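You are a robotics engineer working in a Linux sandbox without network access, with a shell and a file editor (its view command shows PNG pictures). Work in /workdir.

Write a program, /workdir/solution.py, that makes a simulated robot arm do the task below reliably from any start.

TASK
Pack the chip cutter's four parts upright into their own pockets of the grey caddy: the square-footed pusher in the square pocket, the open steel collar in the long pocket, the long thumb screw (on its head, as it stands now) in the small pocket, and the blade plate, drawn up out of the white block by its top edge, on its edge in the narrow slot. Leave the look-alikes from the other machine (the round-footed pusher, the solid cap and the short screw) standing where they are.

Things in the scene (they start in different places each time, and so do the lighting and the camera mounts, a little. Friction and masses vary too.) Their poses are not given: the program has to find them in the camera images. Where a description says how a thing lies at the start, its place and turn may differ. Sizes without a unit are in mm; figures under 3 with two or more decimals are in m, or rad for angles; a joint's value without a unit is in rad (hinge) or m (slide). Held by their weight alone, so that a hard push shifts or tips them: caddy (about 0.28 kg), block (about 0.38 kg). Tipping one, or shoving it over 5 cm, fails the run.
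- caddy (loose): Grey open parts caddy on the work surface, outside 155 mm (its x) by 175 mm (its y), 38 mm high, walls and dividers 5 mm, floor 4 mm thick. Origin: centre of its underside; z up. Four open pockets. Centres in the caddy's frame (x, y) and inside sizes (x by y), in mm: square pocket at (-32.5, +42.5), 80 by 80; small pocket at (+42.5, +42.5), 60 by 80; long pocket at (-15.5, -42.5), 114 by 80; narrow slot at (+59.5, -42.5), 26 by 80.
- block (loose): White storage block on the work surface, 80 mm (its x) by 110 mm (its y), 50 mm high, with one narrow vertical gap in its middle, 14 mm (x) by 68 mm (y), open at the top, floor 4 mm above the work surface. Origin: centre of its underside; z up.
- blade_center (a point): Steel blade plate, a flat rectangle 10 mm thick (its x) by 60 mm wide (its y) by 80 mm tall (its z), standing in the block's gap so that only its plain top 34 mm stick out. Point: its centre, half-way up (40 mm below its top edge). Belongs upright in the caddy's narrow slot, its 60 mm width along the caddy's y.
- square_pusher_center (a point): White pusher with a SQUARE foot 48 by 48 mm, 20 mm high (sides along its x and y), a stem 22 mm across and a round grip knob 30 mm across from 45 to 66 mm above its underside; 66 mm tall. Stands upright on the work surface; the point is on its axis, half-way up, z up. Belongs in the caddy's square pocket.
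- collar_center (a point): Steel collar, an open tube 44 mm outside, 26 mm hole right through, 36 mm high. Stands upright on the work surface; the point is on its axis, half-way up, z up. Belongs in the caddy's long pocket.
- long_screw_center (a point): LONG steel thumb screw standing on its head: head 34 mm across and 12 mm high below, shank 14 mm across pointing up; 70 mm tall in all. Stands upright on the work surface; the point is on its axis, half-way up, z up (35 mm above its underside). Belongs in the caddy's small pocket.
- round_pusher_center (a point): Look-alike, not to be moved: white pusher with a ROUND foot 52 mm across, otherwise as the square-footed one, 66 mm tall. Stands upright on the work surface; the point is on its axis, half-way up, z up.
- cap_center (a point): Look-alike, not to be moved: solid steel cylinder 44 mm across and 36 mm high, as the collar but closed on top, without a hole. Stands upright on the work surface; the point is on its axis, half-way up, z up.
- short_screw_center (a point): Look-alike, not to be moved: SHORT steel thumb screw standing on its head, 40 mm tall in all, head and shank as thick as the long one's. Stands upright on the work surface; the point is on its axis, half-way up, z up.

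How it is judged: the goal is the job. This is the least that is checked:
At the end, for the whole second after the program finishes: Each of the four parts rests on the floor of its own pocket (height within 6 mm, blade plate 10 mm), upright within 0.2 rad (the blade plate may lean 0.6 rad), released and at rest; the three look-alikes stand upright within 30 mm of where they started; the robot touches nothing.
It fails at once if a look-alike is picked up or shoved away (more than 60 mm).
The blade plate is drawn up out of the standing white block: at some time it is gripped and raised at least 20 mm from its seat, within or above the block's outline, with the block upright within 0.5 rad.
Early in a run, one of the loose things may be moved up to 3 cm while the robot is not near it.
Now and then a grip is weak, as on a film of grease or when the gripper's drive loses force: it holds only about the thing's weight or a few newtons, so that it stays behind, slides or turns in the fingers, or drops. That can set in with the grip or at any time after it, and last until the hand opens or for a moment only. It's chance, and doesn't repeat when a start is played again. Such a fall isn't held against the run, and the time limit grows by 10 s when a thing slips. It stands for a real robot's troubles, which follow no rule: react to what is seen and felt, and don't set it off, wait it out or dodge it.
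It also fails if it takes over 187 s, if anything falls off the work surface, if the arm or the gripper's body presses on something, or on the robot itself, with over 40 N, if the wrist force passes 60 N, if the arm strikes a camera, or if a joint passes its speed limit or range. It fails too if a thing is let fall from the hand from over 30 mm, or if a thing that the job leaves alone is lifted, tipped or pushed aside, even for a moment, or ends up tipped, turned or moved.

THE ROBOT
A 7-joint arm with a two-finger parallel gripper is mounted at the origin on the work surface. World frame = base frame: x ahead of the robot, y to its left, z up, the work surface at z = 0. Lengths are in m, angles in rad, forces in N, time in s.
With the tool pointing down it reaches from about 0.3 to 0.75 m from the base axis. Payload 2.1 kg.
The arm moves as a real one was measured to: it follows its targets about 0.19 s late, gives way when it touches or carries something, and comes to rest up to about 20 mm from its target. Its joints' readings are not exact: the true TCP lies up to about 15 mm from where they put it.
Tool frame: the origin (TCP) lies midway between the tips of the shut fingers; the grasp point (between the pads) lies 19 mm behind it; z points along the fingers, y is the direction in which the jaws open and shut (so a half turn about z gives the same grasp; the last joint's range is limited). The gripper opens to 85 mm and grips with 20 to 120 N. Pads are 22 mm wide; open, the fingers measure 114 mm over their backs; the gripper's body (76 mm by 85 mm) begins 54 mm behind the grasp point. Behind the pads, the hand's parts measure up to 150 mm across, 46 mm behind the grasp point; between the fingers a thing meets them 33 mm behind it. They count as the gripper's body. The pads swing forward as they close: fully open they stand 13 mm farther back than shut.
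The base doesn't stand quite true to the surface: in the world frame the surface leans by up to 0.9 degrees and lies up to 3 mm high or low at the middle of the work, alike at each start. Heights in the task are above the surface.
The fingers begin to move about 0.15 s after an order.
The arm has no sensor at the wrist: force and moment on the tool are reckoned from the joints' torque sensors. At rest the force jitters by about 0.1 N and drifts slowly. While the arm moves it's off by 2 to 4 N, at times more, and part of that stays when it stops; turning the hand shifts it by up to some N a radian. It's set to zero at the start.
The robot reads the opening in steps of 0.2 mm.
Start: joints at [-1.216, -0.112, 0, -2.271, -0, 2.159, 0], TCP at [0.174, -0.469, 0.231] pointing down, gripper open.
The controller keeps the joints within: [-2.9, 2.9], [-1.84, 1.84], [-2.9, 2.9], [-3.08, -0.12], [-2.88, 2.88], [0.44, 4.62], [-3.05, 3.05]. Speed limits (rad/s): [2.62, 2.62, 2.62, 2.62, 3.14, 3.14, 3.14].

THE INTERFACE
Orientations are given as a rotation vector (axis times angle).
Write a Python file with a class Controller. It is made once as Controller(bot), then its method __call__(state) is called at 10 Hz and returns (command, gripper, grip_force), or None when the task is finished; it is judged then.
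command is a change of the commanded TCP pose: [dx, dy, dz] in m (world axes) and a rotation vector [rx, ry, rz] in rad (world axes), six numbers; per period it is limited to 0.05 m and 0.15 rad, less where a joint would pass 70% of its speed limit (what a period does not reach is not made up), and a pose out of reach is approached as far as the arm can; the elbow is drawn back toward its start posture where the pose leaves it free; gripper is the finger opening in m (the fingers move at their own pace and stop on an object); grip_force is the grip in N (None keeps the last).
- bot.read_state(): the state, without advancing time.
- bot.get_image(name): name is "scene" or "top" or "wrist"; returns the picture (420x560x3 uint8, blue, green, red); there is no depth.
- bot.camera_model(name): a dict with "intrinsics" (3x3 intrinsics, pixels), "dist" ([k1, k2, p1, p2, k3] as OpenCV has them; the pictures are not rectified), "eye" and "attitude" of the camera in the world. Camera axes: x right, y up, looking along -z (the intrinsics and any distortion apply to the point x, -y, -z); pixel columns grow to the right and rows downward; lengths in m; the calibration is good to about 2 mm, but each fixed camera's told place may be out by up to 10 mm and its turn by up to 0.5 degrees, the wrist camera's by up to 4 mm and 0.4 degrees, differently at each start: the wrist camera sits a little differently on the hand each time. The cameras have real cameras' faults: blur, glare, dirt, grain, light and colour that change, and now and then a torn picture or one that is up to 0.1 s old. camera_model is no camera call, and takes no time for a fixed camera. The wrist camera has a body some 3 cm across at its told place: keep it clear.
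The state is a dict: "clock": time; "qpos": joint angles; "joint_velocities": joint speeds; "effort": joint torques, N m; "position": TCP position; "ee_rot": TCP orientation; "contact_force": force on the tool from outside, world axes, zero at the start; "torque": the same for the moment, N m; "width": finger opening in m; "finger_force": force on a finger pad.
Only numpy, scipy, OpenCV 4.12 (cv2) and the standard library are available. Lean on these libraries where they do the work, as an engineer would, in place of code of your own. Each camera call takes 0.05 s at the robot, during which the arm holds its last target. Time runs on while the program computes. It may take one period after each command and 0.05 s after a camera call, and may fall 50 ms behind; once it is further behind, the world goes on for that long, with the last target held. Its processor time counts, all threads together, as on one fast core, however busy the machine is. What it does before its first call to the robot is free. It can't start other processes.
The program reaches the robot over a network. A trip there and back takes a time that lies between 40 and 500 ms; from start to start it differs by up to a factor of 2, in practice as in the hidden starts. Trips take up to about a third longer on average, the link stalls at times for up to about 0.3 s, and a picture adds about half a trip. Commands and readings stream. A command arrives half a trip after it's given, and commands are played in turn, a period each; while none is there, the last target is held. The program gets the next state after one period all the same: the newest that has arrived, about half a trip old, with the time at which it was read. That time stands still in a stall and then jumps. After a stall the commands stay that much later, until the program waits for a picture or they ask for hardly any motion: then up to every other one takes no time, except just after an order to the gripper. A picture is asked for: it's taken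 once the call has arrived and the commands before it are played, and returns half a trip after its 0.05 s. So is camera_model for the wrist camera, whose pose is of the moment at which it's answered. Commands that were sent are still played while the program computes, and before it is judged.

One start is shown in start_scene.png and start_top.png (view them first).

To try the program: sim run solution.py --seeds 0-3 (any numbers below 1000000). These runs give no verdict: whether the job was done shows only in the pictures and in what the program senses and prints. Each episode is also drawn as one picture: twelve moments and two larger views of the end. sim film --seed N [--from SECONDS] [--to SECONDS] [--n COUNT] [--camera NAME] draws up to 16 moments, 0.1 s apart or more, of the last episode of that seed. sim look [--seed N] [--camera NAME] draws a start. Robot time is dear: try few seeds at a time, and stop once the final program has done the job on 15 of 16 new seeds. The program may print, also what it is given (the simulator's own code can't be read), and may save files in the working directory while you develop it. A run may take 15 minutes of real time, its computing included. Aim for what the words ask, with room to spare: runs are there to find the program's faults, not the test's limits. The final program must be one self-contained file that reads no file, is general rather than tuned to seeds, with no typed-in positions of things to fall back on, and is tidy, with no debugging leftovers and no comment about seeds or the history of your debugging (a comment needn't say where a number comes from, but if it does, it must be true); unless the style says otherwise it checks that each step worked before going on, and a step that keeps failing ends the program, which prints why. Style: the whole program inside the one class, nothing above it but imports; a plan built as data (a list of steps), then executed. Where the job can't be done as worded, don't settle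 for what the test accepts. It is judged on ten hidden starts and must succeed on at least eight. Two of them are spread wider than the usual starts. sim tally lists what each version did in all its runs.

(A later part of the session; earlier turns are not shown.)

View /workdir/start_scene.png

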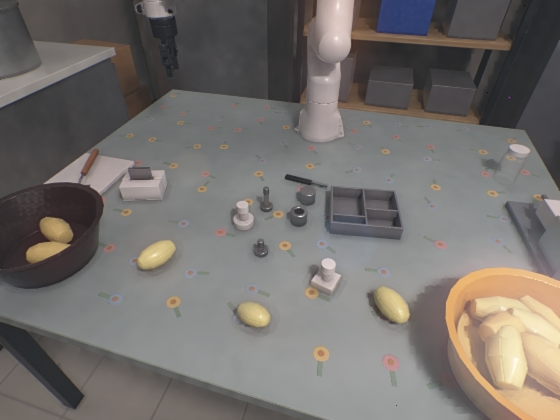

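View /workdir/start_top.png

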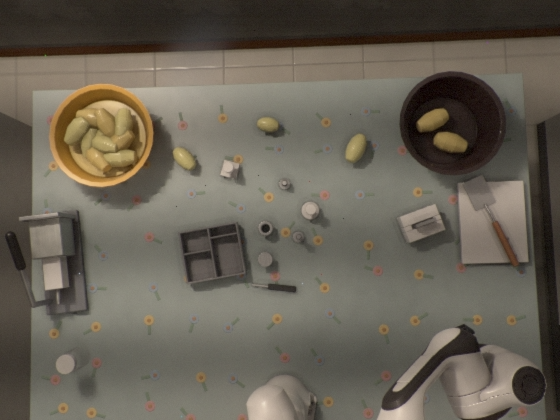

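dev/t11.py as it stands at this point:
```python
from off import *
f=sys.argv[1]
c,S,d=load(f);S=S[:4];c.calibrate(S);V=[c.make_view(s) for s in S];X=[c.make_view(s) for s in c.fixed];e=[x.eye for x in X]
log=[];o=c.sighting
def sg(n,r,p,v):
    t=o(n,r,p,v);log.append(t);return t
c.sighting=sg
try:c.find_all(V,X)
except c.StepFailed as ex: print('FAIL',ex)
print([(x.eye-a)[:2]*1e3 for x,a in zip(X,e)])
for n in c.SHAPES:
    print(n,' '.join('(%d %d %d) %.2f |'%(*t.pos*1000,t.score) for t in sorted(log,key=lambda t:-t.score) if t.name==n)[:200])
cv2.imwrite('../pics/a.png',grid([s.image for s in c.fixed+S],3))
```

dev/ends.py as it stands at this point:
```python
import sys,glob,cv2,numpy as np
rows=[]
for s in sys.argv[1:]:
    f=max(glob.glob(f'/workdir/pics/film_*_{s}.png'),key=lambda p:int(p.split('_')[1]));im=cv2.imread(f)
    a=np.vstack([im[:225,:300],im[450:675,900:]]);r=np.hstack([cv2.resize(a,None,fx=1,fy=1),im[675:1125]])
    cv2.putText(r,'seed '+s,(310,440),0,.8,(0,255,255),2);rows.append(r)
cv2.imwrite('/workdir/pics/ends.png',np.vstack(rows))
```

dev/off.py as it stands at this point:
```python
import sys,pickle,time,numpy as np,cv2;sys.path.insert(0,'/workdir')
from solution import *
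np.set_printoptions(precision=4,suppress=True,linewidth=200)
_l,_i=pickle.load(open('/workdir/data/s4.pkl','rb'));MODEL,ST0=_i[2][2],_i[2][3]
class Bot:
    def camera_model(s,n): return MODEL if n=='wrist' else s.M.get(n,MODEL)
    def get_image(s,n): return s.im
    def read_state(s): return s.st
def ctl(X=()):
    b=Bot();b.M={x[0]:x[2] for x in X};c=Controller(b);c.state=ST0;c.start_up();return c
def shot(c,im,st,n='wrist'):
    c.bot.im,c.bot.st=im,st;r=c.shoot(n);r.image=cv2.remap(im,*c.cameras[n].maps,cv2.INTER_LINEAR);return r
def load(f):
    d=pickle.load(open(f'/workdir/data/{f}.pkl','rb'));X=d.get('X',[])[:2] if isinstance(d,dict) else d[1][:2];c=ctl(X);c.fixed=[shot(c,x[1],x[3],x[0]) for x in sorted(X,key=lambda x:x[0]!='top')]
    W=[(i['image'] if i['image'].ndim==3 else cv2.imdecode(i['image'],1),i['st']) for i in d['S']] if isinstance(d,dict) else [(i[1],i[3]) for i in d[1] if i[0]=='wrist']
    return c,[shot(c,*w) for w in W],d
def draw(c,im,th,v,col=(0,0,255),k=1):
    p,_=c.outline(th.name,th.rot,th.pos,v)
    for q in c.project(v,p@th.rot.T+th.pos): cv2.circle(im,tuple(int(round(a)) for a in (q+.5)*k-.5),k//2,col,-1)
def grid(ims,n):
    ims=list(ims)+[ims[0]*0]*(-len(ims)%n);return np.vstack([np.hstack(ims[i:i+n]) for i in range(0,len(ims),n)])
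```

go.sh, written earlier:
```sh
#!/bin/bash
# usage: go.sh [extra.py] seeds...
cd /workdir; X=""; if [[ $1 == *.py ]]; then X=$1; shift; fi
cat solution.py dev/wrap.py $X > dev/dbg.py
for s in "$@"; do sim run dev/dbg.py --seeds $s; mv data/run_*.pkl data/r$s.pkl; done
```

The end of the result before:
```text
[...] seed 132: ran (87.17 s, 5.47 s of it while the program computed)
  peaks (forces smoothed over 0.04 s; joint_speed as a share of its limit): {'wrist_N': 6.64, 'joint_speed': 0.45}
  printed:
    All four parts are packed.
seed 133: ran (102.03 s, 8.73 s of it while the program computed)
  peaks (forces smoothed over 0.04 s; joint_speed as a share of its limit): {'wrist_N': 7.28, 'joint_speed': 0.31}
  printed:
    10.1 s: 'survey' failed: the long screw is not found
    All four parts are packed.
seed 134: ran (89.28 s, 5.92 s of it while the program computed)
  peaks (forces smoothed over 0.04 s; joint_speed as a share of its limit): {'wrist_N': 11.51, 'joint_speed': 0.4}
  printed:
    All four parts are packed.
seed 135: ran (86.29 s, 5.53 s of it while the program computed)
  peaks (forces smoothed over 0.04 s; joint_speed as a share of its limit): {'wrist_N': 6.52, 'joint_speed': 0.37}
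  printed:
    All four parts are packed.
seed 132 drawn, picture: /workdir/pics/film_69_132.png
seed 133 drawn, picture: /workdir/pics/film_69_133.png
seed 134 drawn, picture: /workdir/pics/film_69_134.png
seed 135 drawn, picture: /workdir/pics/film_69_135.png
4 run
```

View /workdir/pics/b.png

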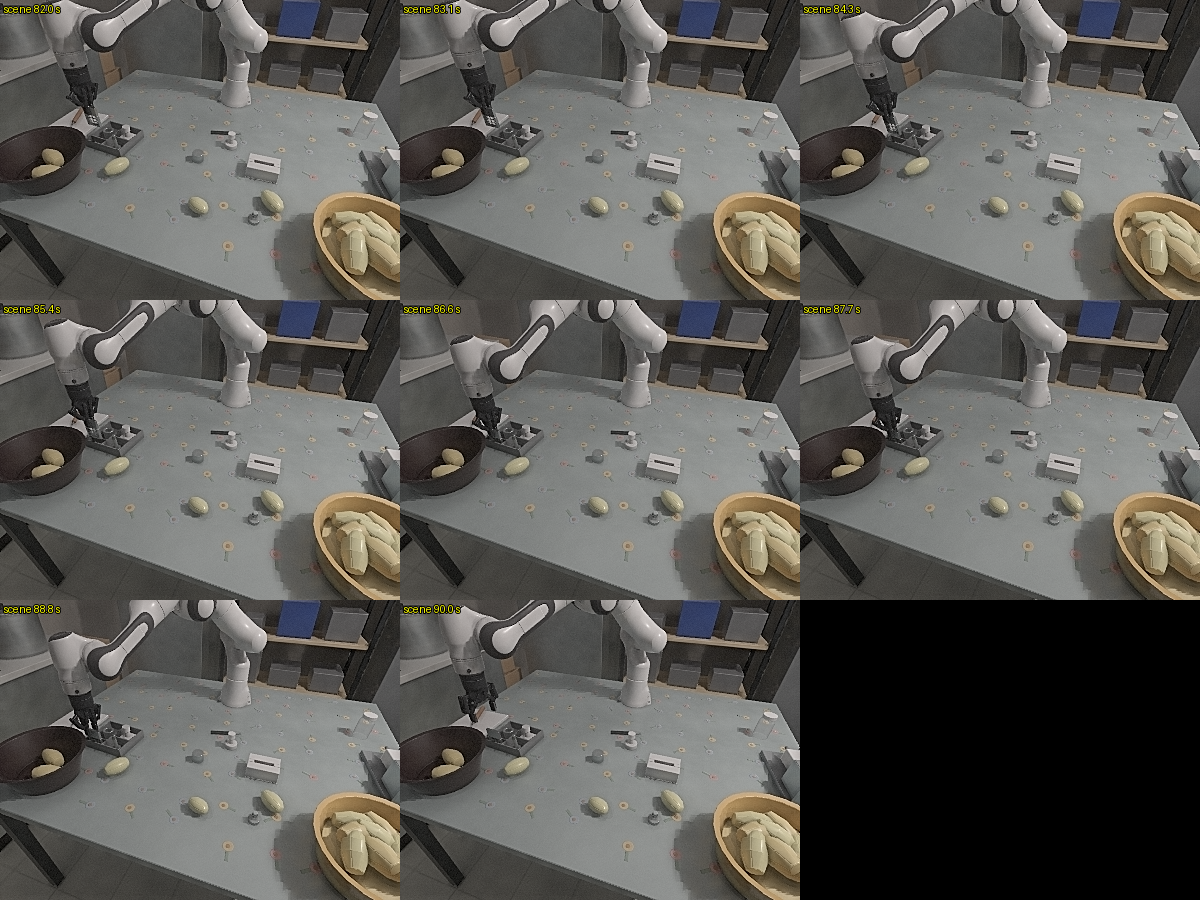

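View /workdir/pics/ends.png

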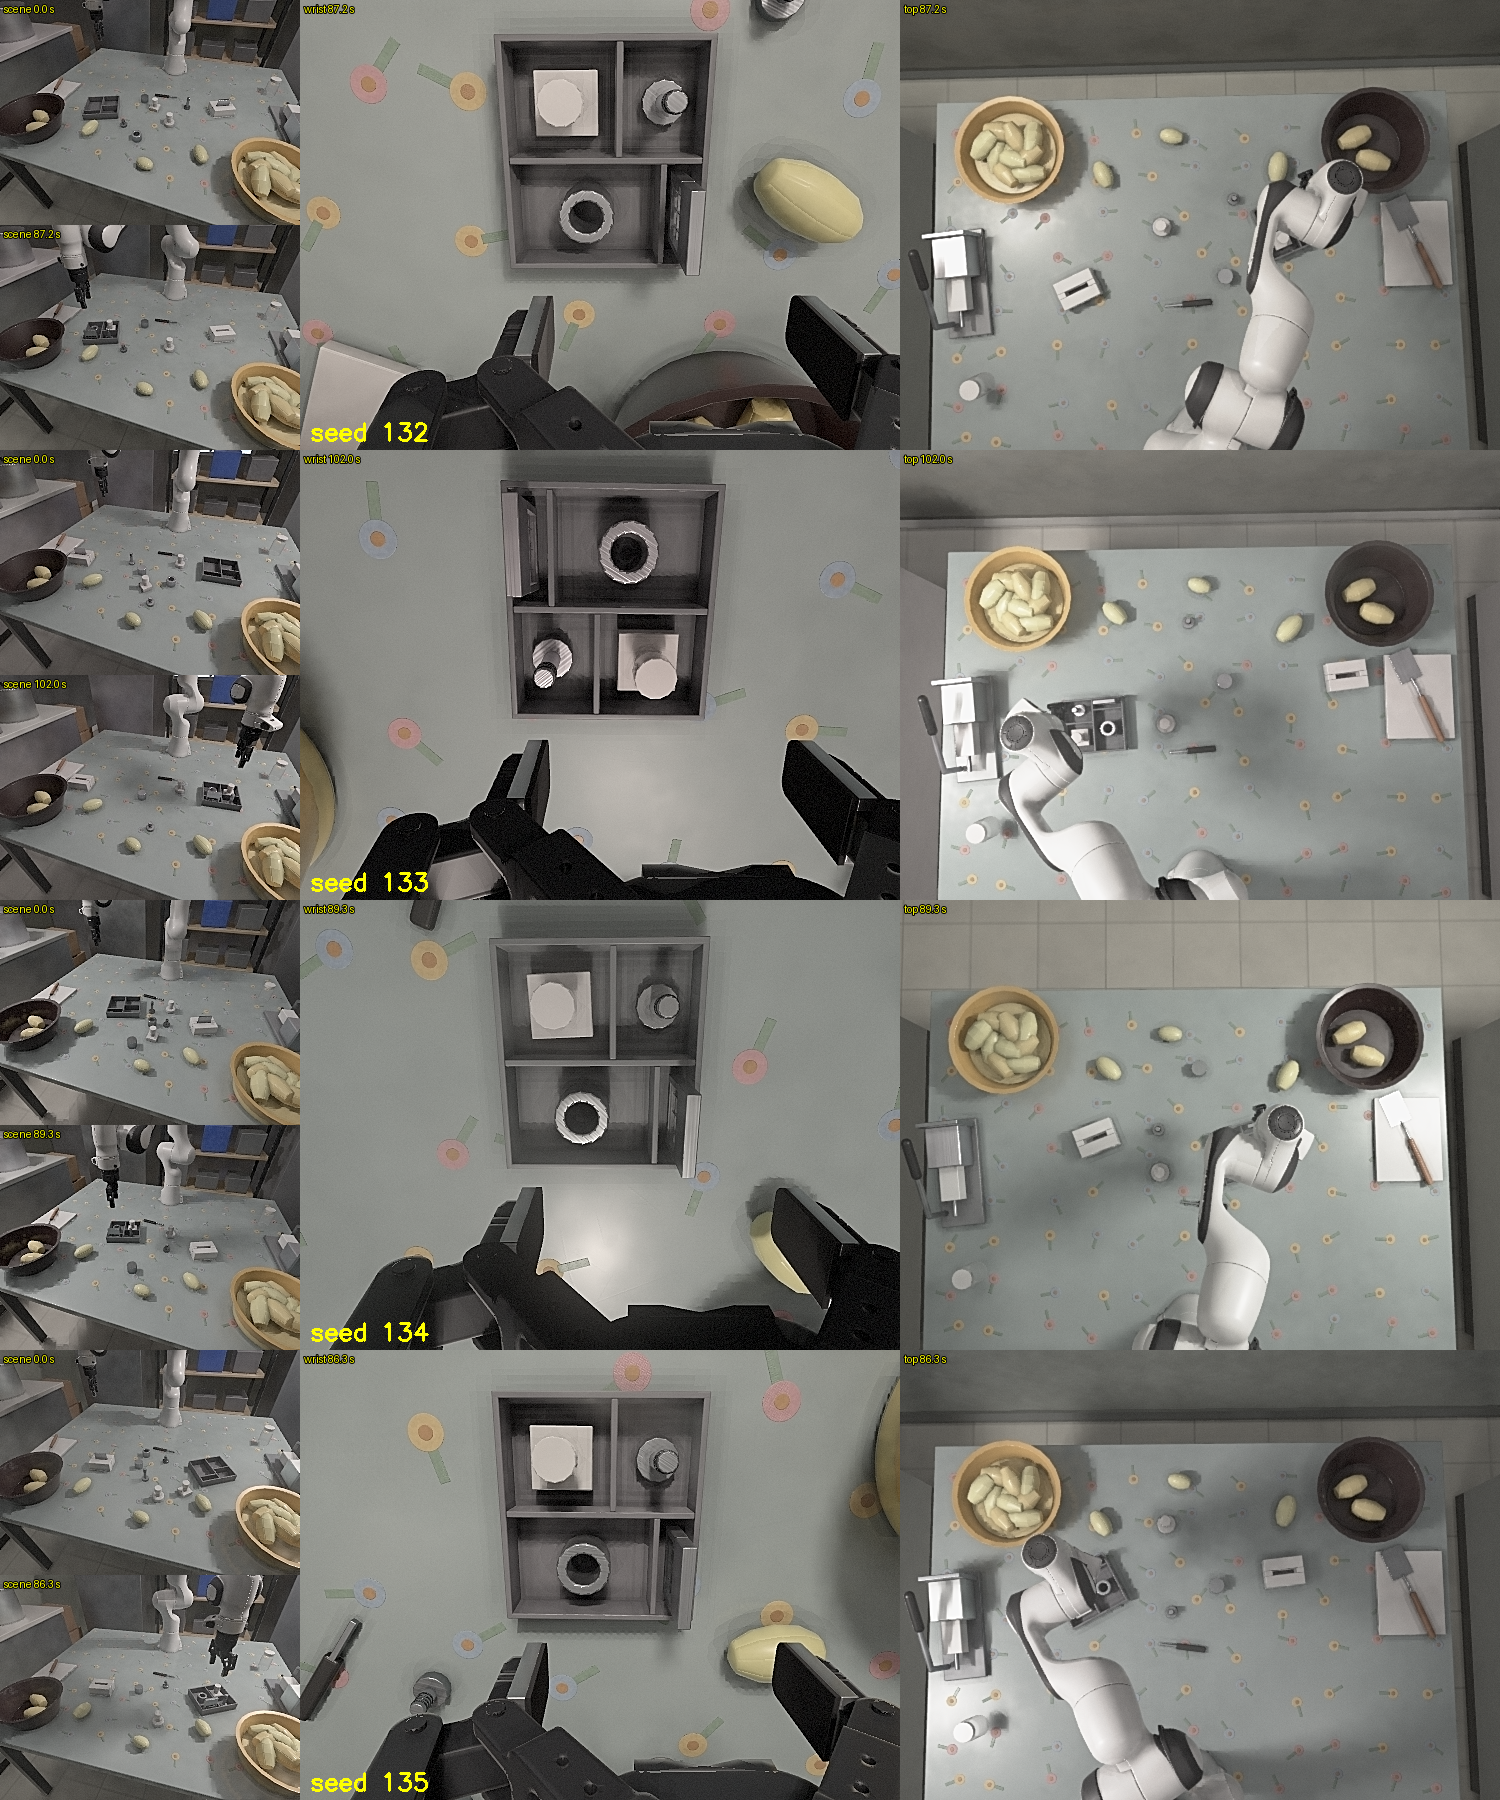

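```bash
cd /workdir && dev/go.sh dev/x_sv.py 133; cd dev; python3 t11.py r133 | cut -c1-200
```

View /workdir/pics/a.png

```text
seed 133: ran (28.46 s, 6.69 s of it while the program computed)
  peaks (forces smoothed over 0.04 s; joint_speed as a share of its limit): {'wrist_N': 2.02, 'joint_speed': 0.26}
  printed:
    0.0 survey None
    10.1 s: 'survey' failed: the long screw is not found
    10.1 survey None
       found caddy 0.49 block 0.46 square pusher 0.53 round pusher 0.57 collar 0.55 cap 0.56 long screw 0.35 short screw 0.33 0.0009499779036765531
    All four parts are packed.
seed 133 drawn, picture: /workdir/pics/film_70_133.png
1 run
FAIL the long screw is not found
[array([  6., -12.]), array([ 9., -9.])]
caddy (441 302 -12) 0.50 | (442 351 -12) 0.24 | (447 217 -12) 0.21 | (530 -449 -12) 0.20 |
block (570 -437 -12) 0.49 | (576 -429 -12) 0.34 | (521 -440 -12) 0.22 | (565 -573 -12) 0.10 |
blade 
blade top 
square pusher (659 -29 -12) 0.53 | (440 91 -12) 0.39 | (595 77 -12) 0.28 | (562 -75 -12) 0.25 | (560 -92 -12) 0.22 | (724 31 -12) 0.21 | (449 46 -12) 0.20 | (383 -298 -12) 0.19 | (513 216 -12) 0.18 | 
round pusher (442 94 -12) 0.57 | (659 -29 -12) 0.44 | (600 80 -12) 0.33 | (563 -75 -12) 0.30 | (560 -92 -12) 0.24 | (735 21 -12) 0.23 | (383 -298 -12) 0.20 | (765 206 -12) 0.19 | (443 63 -12) 0.18 | (
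collar (601 81 -12) 0.56 | (559 -81 -12) 0.38 | (732 14 -12) 0.32 | (440 98 -12) 0.29 | (664 -53 -12) 0.27 | (564 -92 -12) 0.24 | (444 51 -12) 0.22 | (505 234 -12) 0.21 | (375 -305 -12) 0.20 | (666 -6
cap (564 -80 -12) 0.55 | (601 81 -12) 0.50 | (733 15 -12) 0.38 | (441 99 -12) 0.36 | (563 -99 -12) 0.32 | (675 -33 -12) 0.31 | (444 48 -12) 0.26 | (375 -305 -12) 0.22 | (665 -62 -12) 0.21 | (772 212 -
long screw (441 93 -12) 0.31 | (609 97 -12) 0.31 | (743 22 -12) 0.24 | (677 -20 -12) 0.23 | (555 -80 -12) 0.20 | (570 -121 -12) 0.20 | (505 234 -12) 0.20 | (453 33 -12) 0.20 | (772 194 -12) 0.17 | (67
short screw (609 97 -12) 0.39 | (441 93 -12) 0.36 | (743 23 -12) 0.32 | (676 -20 -12) 0.29 | (453 33 -12) 0.22 | (570 -73 -12) 0.22 | (570 -121 -12) 0.21 | (676 -70 -12) 0.20 | (505 234 -12) 0.19 | (7
```

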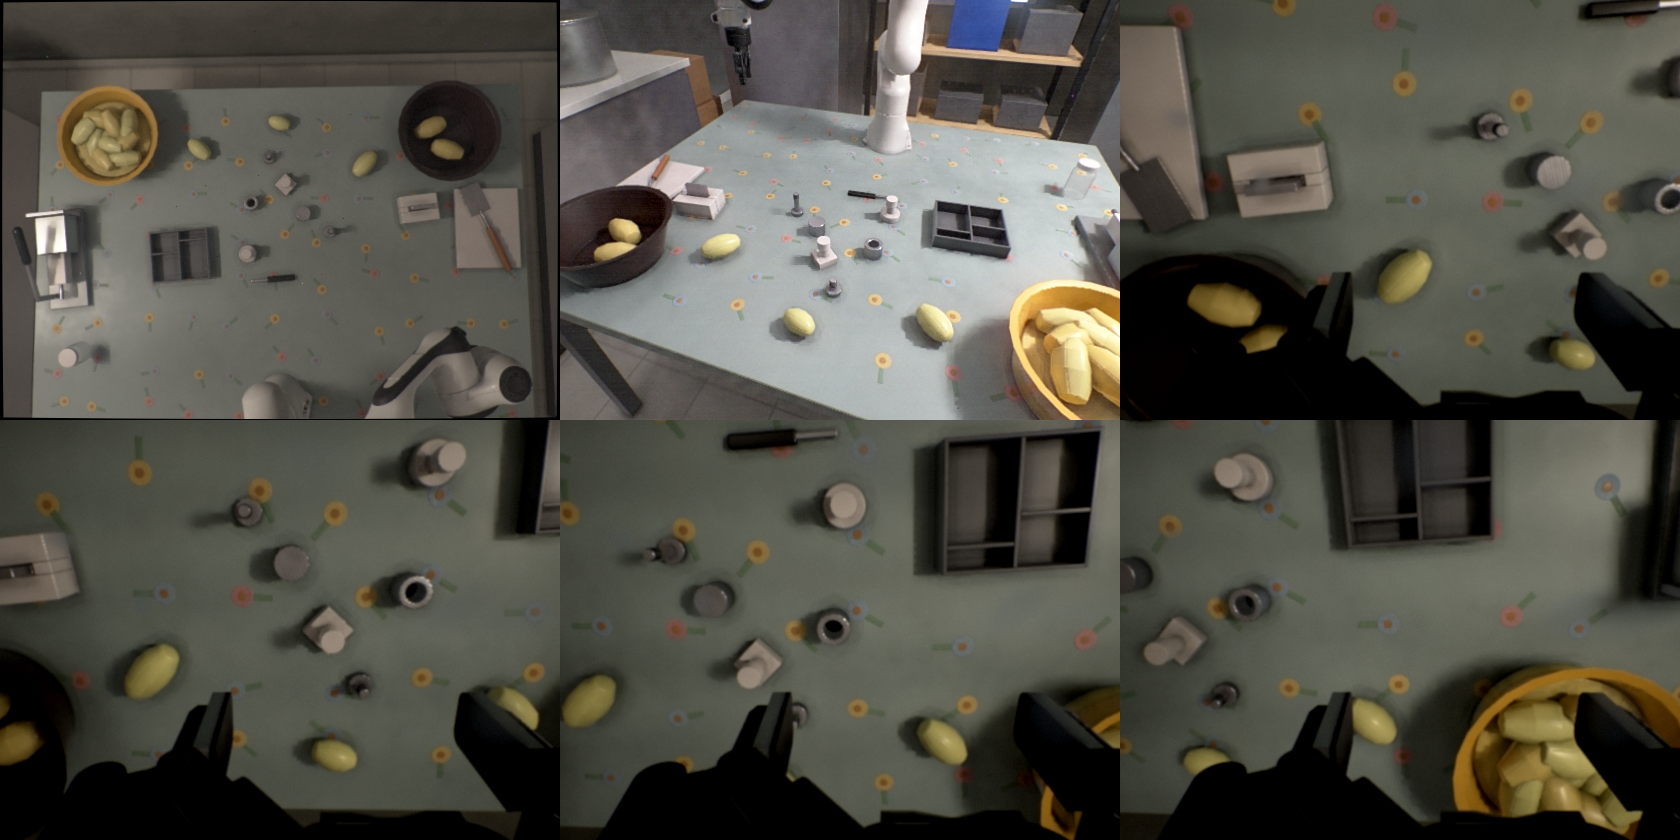

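```bash
cd /workdir && sim run solution.py --seeds 136-139; python3 dev/ends.py 136 137 138 139
```

View /workdir/pics/ends.png

```text
seed 136: ran (101.37 s, 5.37 s of it while the program computed)
  peaks (forces smoothed over 0.04 s; joint_speed as a share of its limit): {'wrist_N': 7.78, 'joint_speed': 0.33}
  printed:
    All four parts are packed.
seed 137: ran (86.48 s, 5.43 s of it while the program computed)
  peaks (forces smoothed over 0.04 s; joint_speed as a share of its limit): {'wrist_N': 6.97, 'joint_speed': 0.37}
  printed:
    All four parts are packed.
seed 138: ran (91.22 s, 5.47 s of it while the program computed)
  peaks (forces smoothed over 0.04 s; joint_speed as a share of its limit): {'wrist_N': 5.64, 'joint_speed': 0.47}
  printed:
    All four parts are packed.
seed 139: ran (130.32 s, 6.8 s of it while the program computed)
  peaks (forces smoothed over 0.04 s; joint_speed as a share of its limit): {'wrist_N': 22.39, 'joint_speed': 0.44}
  printed:
    17.9 s: 'pick long screw' failed: the long screw is not seen where it was
    All four parts are packed.
seed 136 drawn, picture: /workdir/pics/film_74_136.png
seed 137 drawn, picture: /workdir/pics/film_74_137.png
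seed 138 drawn, picture: /workdir/pics/film_74_138.png
seed 139 drawn, picture: /workdir/pics/film_74_139.png
4 run
```

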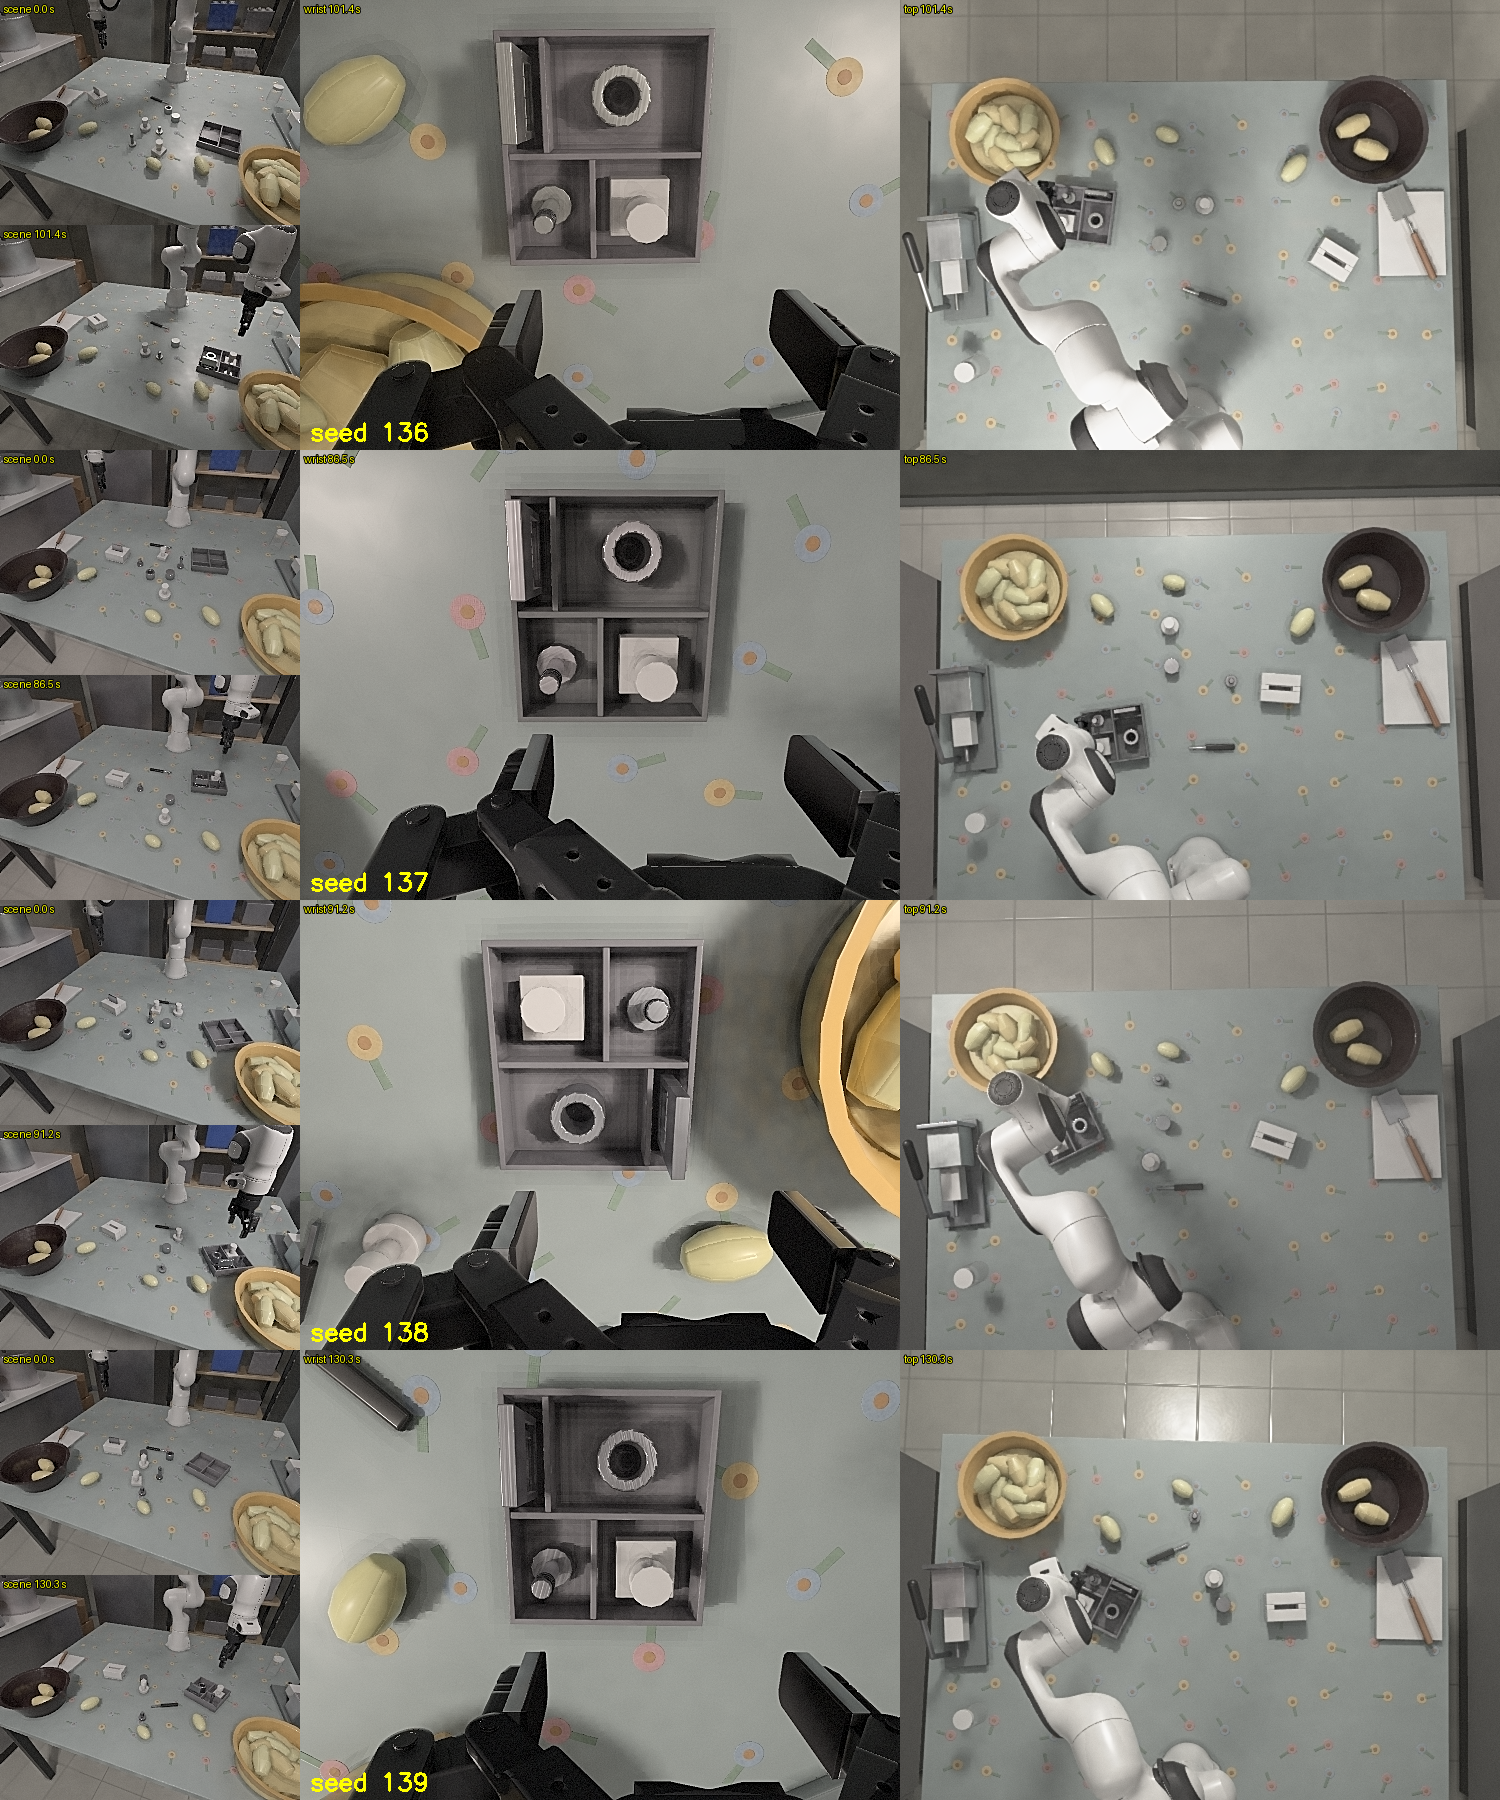

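```bash
cd /workdir && cp pics/film_74_139.png pics/b.png; dev/go.sh dev/x_one.py 139; cd dev; python3 t11.py r139 | cut -c1-200
```

View /workdir/pics/b.png

View /workdir/pics/a.png

```text
seed 139: ran (19.19 s, 3.38 s of it while the program computed)
  peaks (forces smoothed over 0.04 s; joint_speed as a share of its limit): {'wrist_N': 1.29, 'joint_speed': 0.45}
  printed:
    0.0 survey None
       found caddy 0.51 block 0.47 square pusher 0.51 round pusher 0.55 collar 0.59 cap 0.42 long screw 0.21 short screw 0.40 -0.0018872315516811108
    17.7 s: 'pick long screw' failed: the long screw is not seen where it was
    Giving up: 'pick long screw' keeps failing.
seed 139 drawn, picture: /workdir/pics/film_75_139.png
1 run
[array([9., 3.]), array([36.,  0.])]
caddy (487 256 -2) 0.51 | (479 253 -15) 0.42 | (424 284 -15) 0.29 | (520 334 -15) 0.25 |
block (478 -278 -2) 0.47 | (430 -285 -15) 0.25 | (525 -273 -15) 0.25 | (500 -574 -15) 0.13 |
blade 
blade top 
square pusher (683 -61 -2) 0.51 | (559 -68 -15) 0.37 | (447 49 -15) 0.31 | (407 -254 -15) 0.27 | (415 54 -15) 0.22 | (443 -78 -15) 0.21 | (483 -90 -15) 0.21 | (408 -300 -15) 0.21 | (503 388 -15) 0.18 
round pusher (557 -67 -2) 0.55 | (684 -63 -15) 0.41 | (453 48 -15) 0.38 | (483 -89 -15) 0.22 | (656 239 -15) 0.21 | (438 49 -15) 0.21 | (411 -325 -15) 0.19 | (719 -14 -15) 0.19 | (503 388 -15) 0.19 | 
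collar (449 47 -2) 0.59 | (484 -96 -15) 0.30 | (567 -68 -15) 0.27 | (727 -10 -15) 0.26 | (702 -85 -15) 0.26 | (449 -99 -15) 0.25 | (417 55 -15) 0.24 | (509 398 -15) 0.19 | (414 -309 -15) 0.19 | (655 2
cap (450 47 -15) 0.54 | (484 -96 -2) 0.42 | (557 -73 -15) 0.35 | (418 54 -15) 0.32 | (451 -98 -15) 0.28 | (728 -10 -15) 0.28 | (692 -52 -15) 0.28 | (414 -309 -15) 0.27 | (646 237 -15) 0.25 | (410 -254
long screw (446 52 -15) 0.33 | (734 -3 -15) 0.29 | (565 -64 -15) 0.28 | (407 55 -2) 0.21 | (709 -54 -15) 0.21 | (484 -91 -15) 0.19 | (266 -143 -15) 0.18 | (441 -97 -15) 0.18 | (400 -245 -15) 0.15 | (6
short screw (743 -6 -2) 0.40 | (446 51 -15) 0.37 | (572 -88 -15) 0.30 | (708 -55 -15) 0.24 | (408 59 -15) 0.23 | (479 -102 -15) 0.22 | (443 -94 -15) 0.21 | (264 -144 -15) 0.21 | (412 -244 -15) 0.16 |
```

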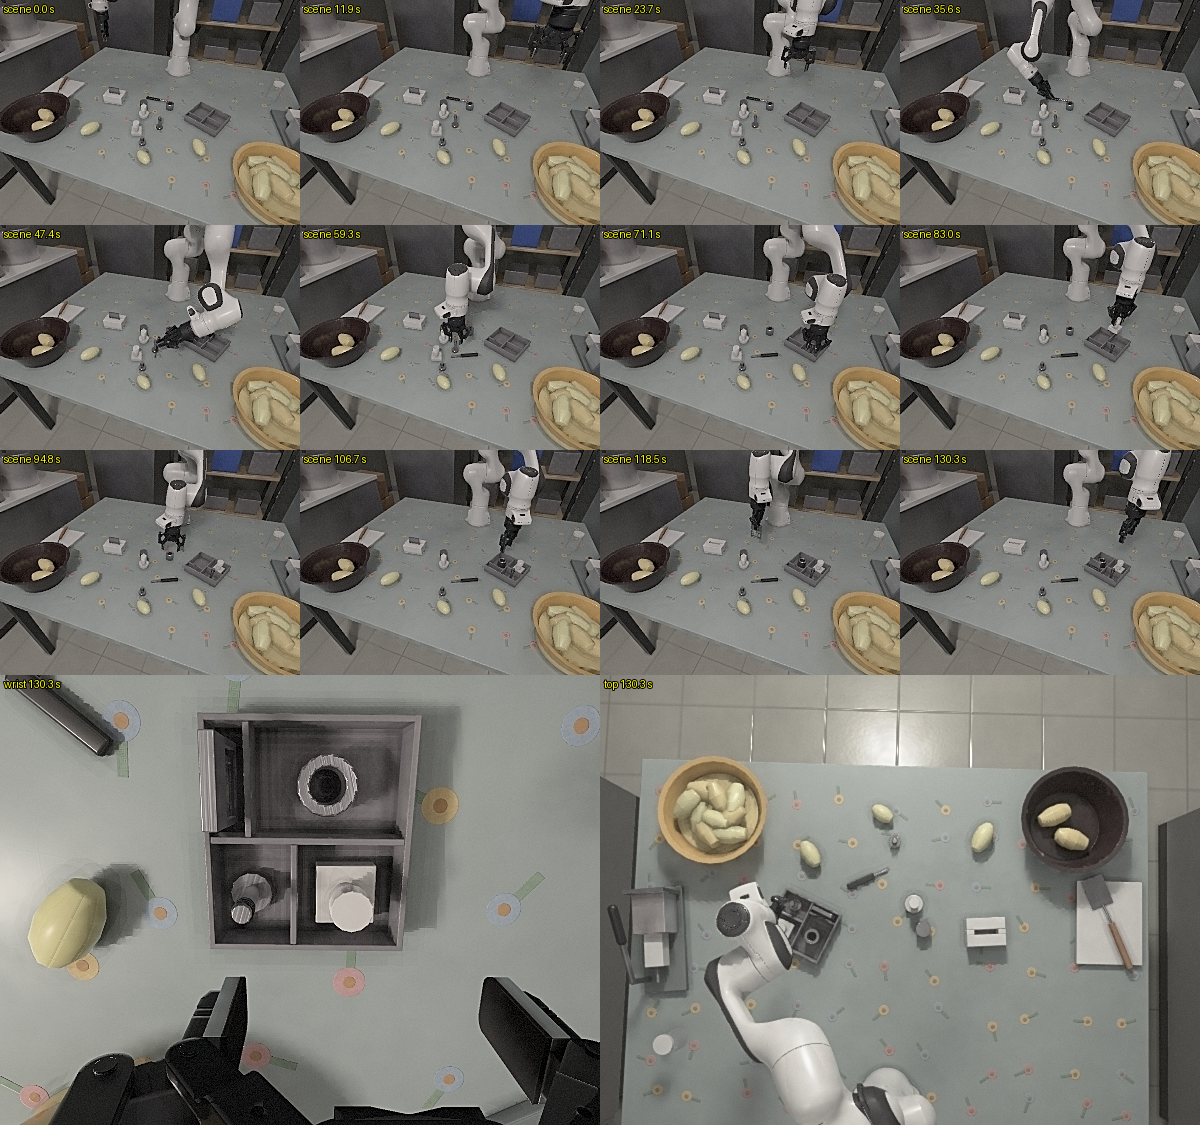

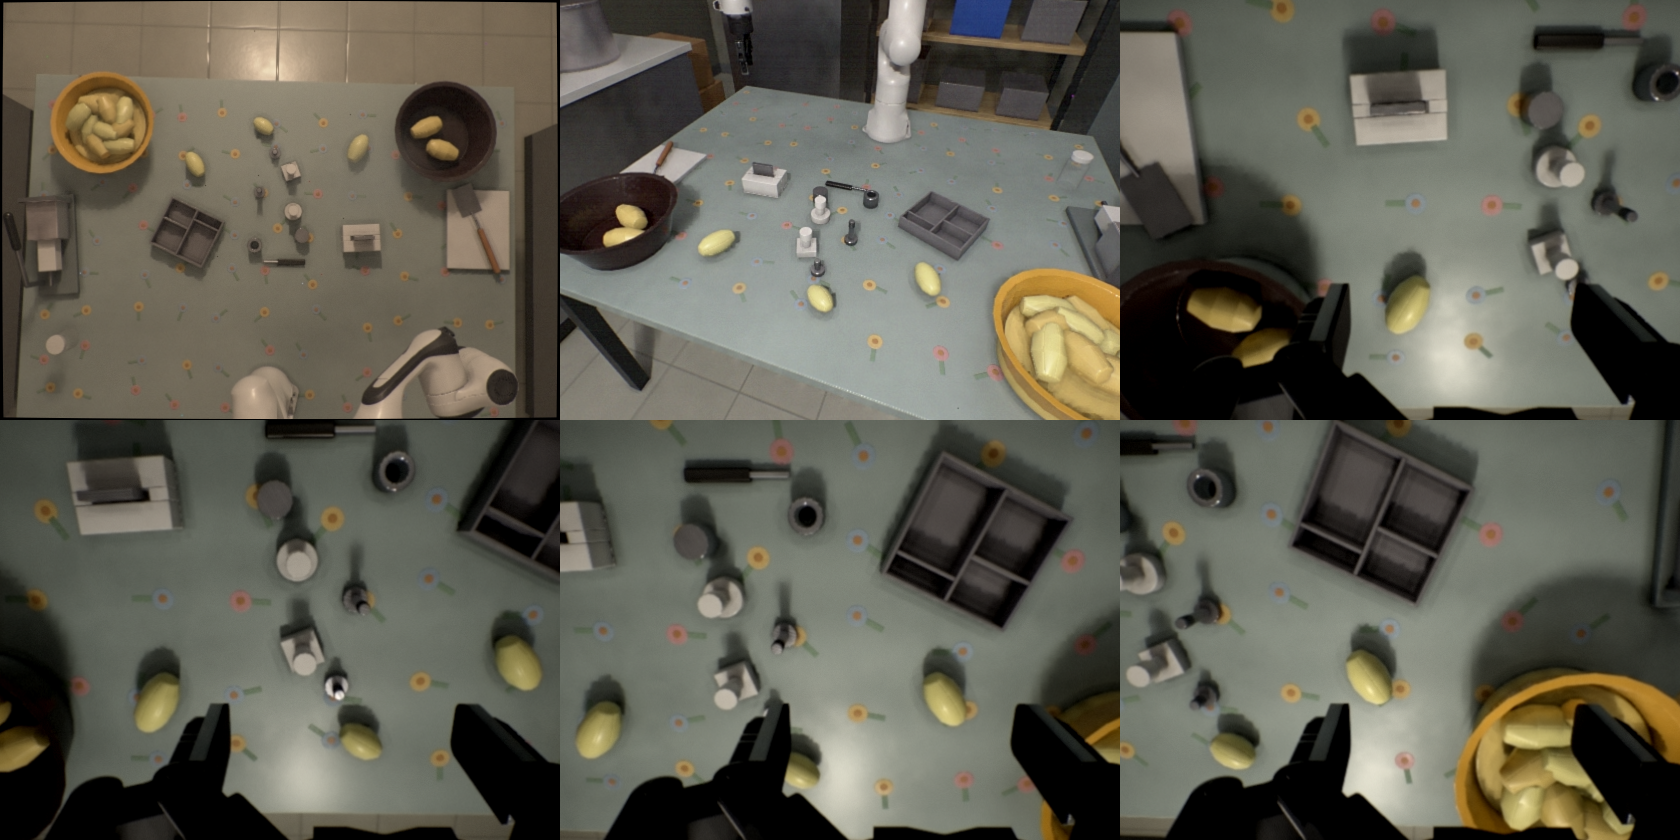

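```bash
cd /workdir/dev && cat > t20.py <<'E'
from off import *
from scipy import ndimage
for f,p in (('r139',(.615,.03)),('r133',(.51,-.14)),('r106',(.715,.088))):
    c,S,d=load(f);S=S[:4];c.calibrate(S);V=[c.make_view(s) for s in S];X=[c.make_view(s) for s in c.fixed]
    tb=max(np.linspace(-0.021, 0.021, 15),key=lambda z: np.linalg.norm(sum(c.plan_view(v, z)[0] for v in V)))
    for v in X:c.register(v,V,tb)
    c.things={};p=np.r_[p,tb]
    for lab,vs in [('all',X[:1]+V),('late',V[1:]),('last2',V[2:])]+[(str(i),[v]) for i,v in enumerate(V)]:
        for n in ('long screw','short screw'):
            g=c.candidates(n,vs,tb,60)
            print(f,lab,n,[(i,*np.int32(x.pos[:2]*1000).tolist()) for i,x in enumerate(g) if dist(x.pos,p)<.03],end=' ')
        print()
    w=c.merged(X[:1]+V,tb)[1];i,j=np.int32((p[:2]-c.MAP_CORNER)/.003);print(np.int32(w[i-5:i+6,j-7:j+8]*9.9))
    for n in ('long screw','short screw'):
        t=c.sighting(n,[np.eye(3)],p,X+V);print(n,t.pos,'%.2f'%t.score,[ '%d %d %.2f'%(*t.pos[:2]*1e3,t.score*1.2) for t in (c.sighting(n,[np.eye(3)],p,[v]) for v in X+V)])
E
python3 t20.py
```

```text
r139 all long screw [(7, 609, 9)] r139 all short screw [(15, 606, 12)] 
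r139 late long screw [(3, 609, 9)] r139 late short screw [(4, 606, 12)] 
r139 last2 long screw [(5, 606, 15)] r139 last2 short screw [(9, 603, 15)] 
r139 0 long screw [(2, 603, 6), (32, 621, 48), (44, 597, 39)] r139 0 short screw [(3, 603, 6), (33, 621, 48)] 
r139 1 long screw [(4, 606, 9)] r139 1 short screw [(5, 606, 9)] 
r139 2 long screw [(14, 603, 15)] r139 2 short screw [(14, 603, 15)] 
r139 3 long screw [(3, 609, 9)] r139 3 short screw [(15, 612, 6)] 
[[0 0 0 0 0 0 1 1 1 0 0 0 0 0 0]
 [0 0 0 0 0 1 2 3 3 2 1 0 0 0 0]
 [0 0 0 0 1 1 3 4 4 4 3 1 0 0 0]
 [0 0 1 1 1 2 3 4 5 5 4 2 0 0 0]
 [0 0 1 1 1 1 2 4 5 5 5 2 0 0 0]
 [0 0 1 1 1 1 2 4 5 5 5 3 1 0 0]
 [0 0 0 1 1 1 2 4 5 5 4 3 1 0 0]
 [0 0 0 0 1 2 2 3 4 5 4 2 0 0 0]
 [0 0 0 0 1 2 3 3 4 4 3 2 0 0 0]
 [0 0 0 1 1 2 3 3 3 3 2 1 0 0 0]
 [0 0 0 0 1 2 2 2 2 2 1 0 0 0 0]]
long screw [ 0.606  0.015 -0.015] 0.33 ['603 31 0.21', '618 37 0.36', '608 12 0.41', '606 8 0.32', '606 14 0.36', '609 8 0.32']
short screw [ 0.613  0.003 -0.015] 0.28 ['607 34 0.23', '618 38 0.25', '603 5 0.32', '607 10 0.30', '605 13 0.27', '613 2 0.31']
r133 all long screw [(13, 501, -134)] r133 all short screw [(21, 501, -140)] 
r133 late long screw [(0, 498, -134)] r133 late short screw [(1, 501, -140)] 
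r133 last2 long screw [(4, 498, -134)] r133 last2 short screw [(15, 504, -131)] 
r133 0 long screw [(2, 504, -161), (37, 525, -122)] r133 0 short screw [(3, 504, -164), (46, 528, -122), (48, 501, -122)] 
r133 1 long screw [(1, 498, -137), (56, 536, -143)] r133 1 short screw [(1, 498, -137)] 
r133 2 long screw [(4, 498, -134)] r133 2 short screw [(10, 504, -131)] 
r133 3 long screw [] r133 3 short screw [] 
[[0 0 0 0 0 0 0 0 0 0 0 0 0 0 0]
 [0 0 0 0 0 0 0 0 0 0 0 0 0 0 0]
 [0 0 0 0 0 0 0 0 0 0 0 0 0 0 0]
 [0 0 0 0 0 0 0 0 0 0 0 0 0 0 0]
 [0 0 0 0 0 0 0 0 0 0 0 0 0 0 0]
 [0 0 0 0 0 0 0 0 0 0 0 0 0 0 0]
 [0 0 0 0 0 0 0 0 0 0 0 0 0 0 0]
 [0 0 0 0 0 0 0 0 0 0 0 0 0 0 0]
 [0 0 0 0 0 0 0 0 0 0 0 0 0 0 0]
 [0 0 0 0 0 0 0 0 0 0 0 0 0 0 0]
 [0 0 0 0 0 0 0 0 0 0 0 0 0 0 0]]
long screw [ 0.499 -0.137 -0.012] 0.39 ['505 -160 0.29', '510 -162 0.40', '504 -163 0.50', '499 -137 0.49', '498 -136 0.30', '510 -140 0.00']
short screw [ 0.499 -0.137 -0.012] 0.35 ['509 -161 0.27', '510 -162 0.32', '504 -163 0.43', '499 -137 0.46', '507 -136 0.26', '510 -140 0.00']
r106 all long screw [(5, 714, 84)] r106 all short screw [(6, 714, 87)] 
r106 late long screw [(1, 717, 84)] r106 late short screw [(2, 714, 87)] 
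r106 last2 long screw [(3, 714, 87)] r106 last2 short screw [(3, 714, 87)] 
r106 0 long screw [(7, 711, 75)] r106 0 short screw [(3, 705, 75)] 
r106 1 long screw [(4, 714, 84)] r106 1 short screw [(4, 711, 84)] 
r106 2 long screw [(4, 717, 87)] r106 2 short screw [(4, 714, 90)] 
r106 3 long screw [(3, 714, 87)] r106 3 short screw [(3, 717, 87)] 
[[0 0 0 0 0 0 0 0 0 0 0 0 0 0 0]
 [0 0 0 0 0 0 0 0 0 0 0 0 0 0 0]
 [0 0 0 0 0 0 0 0 0 0 0 0 0 0 0]
 [0 0 0 0 0 0 0 0 0 0 0 0 0 0 0]
 [0 0 0 0 0 0 0 0 0 0 0 0 0 0 0]
 [0 0 0 0 0 0 0 0 0 0 0 0 0 0 0]
 [0 0 0 0 0 0 0 0 0 0 0 0 0 0 0]
 [0 0 0 0 0 0 0 0 0 0 0 0 0 1 2]
 [0 0 0 0 0 0 0 0 0 0 0 0 1 2 3]
 [0 0 0 0 0 0 0 0 0 0 0 1 2 3 4]
 [0 0 0 0 0 0 0 0 0 0 1 2 3 4 5]]
long screw [ 0.717  0.09  -0.009] 0.24 ['711 67 0.23', '715 91 0.21', '705 77 0.26', '717 88 0.24', '720 92 0.24', '717 90 0.26']
short screw [ 0.718  0.089 -0.009] 0.32 ['714 67 0.27', '714 91 0.30', '705 76 0.33', '709 82 0.32', '720 92 0.36', '718 89 0.35']
```

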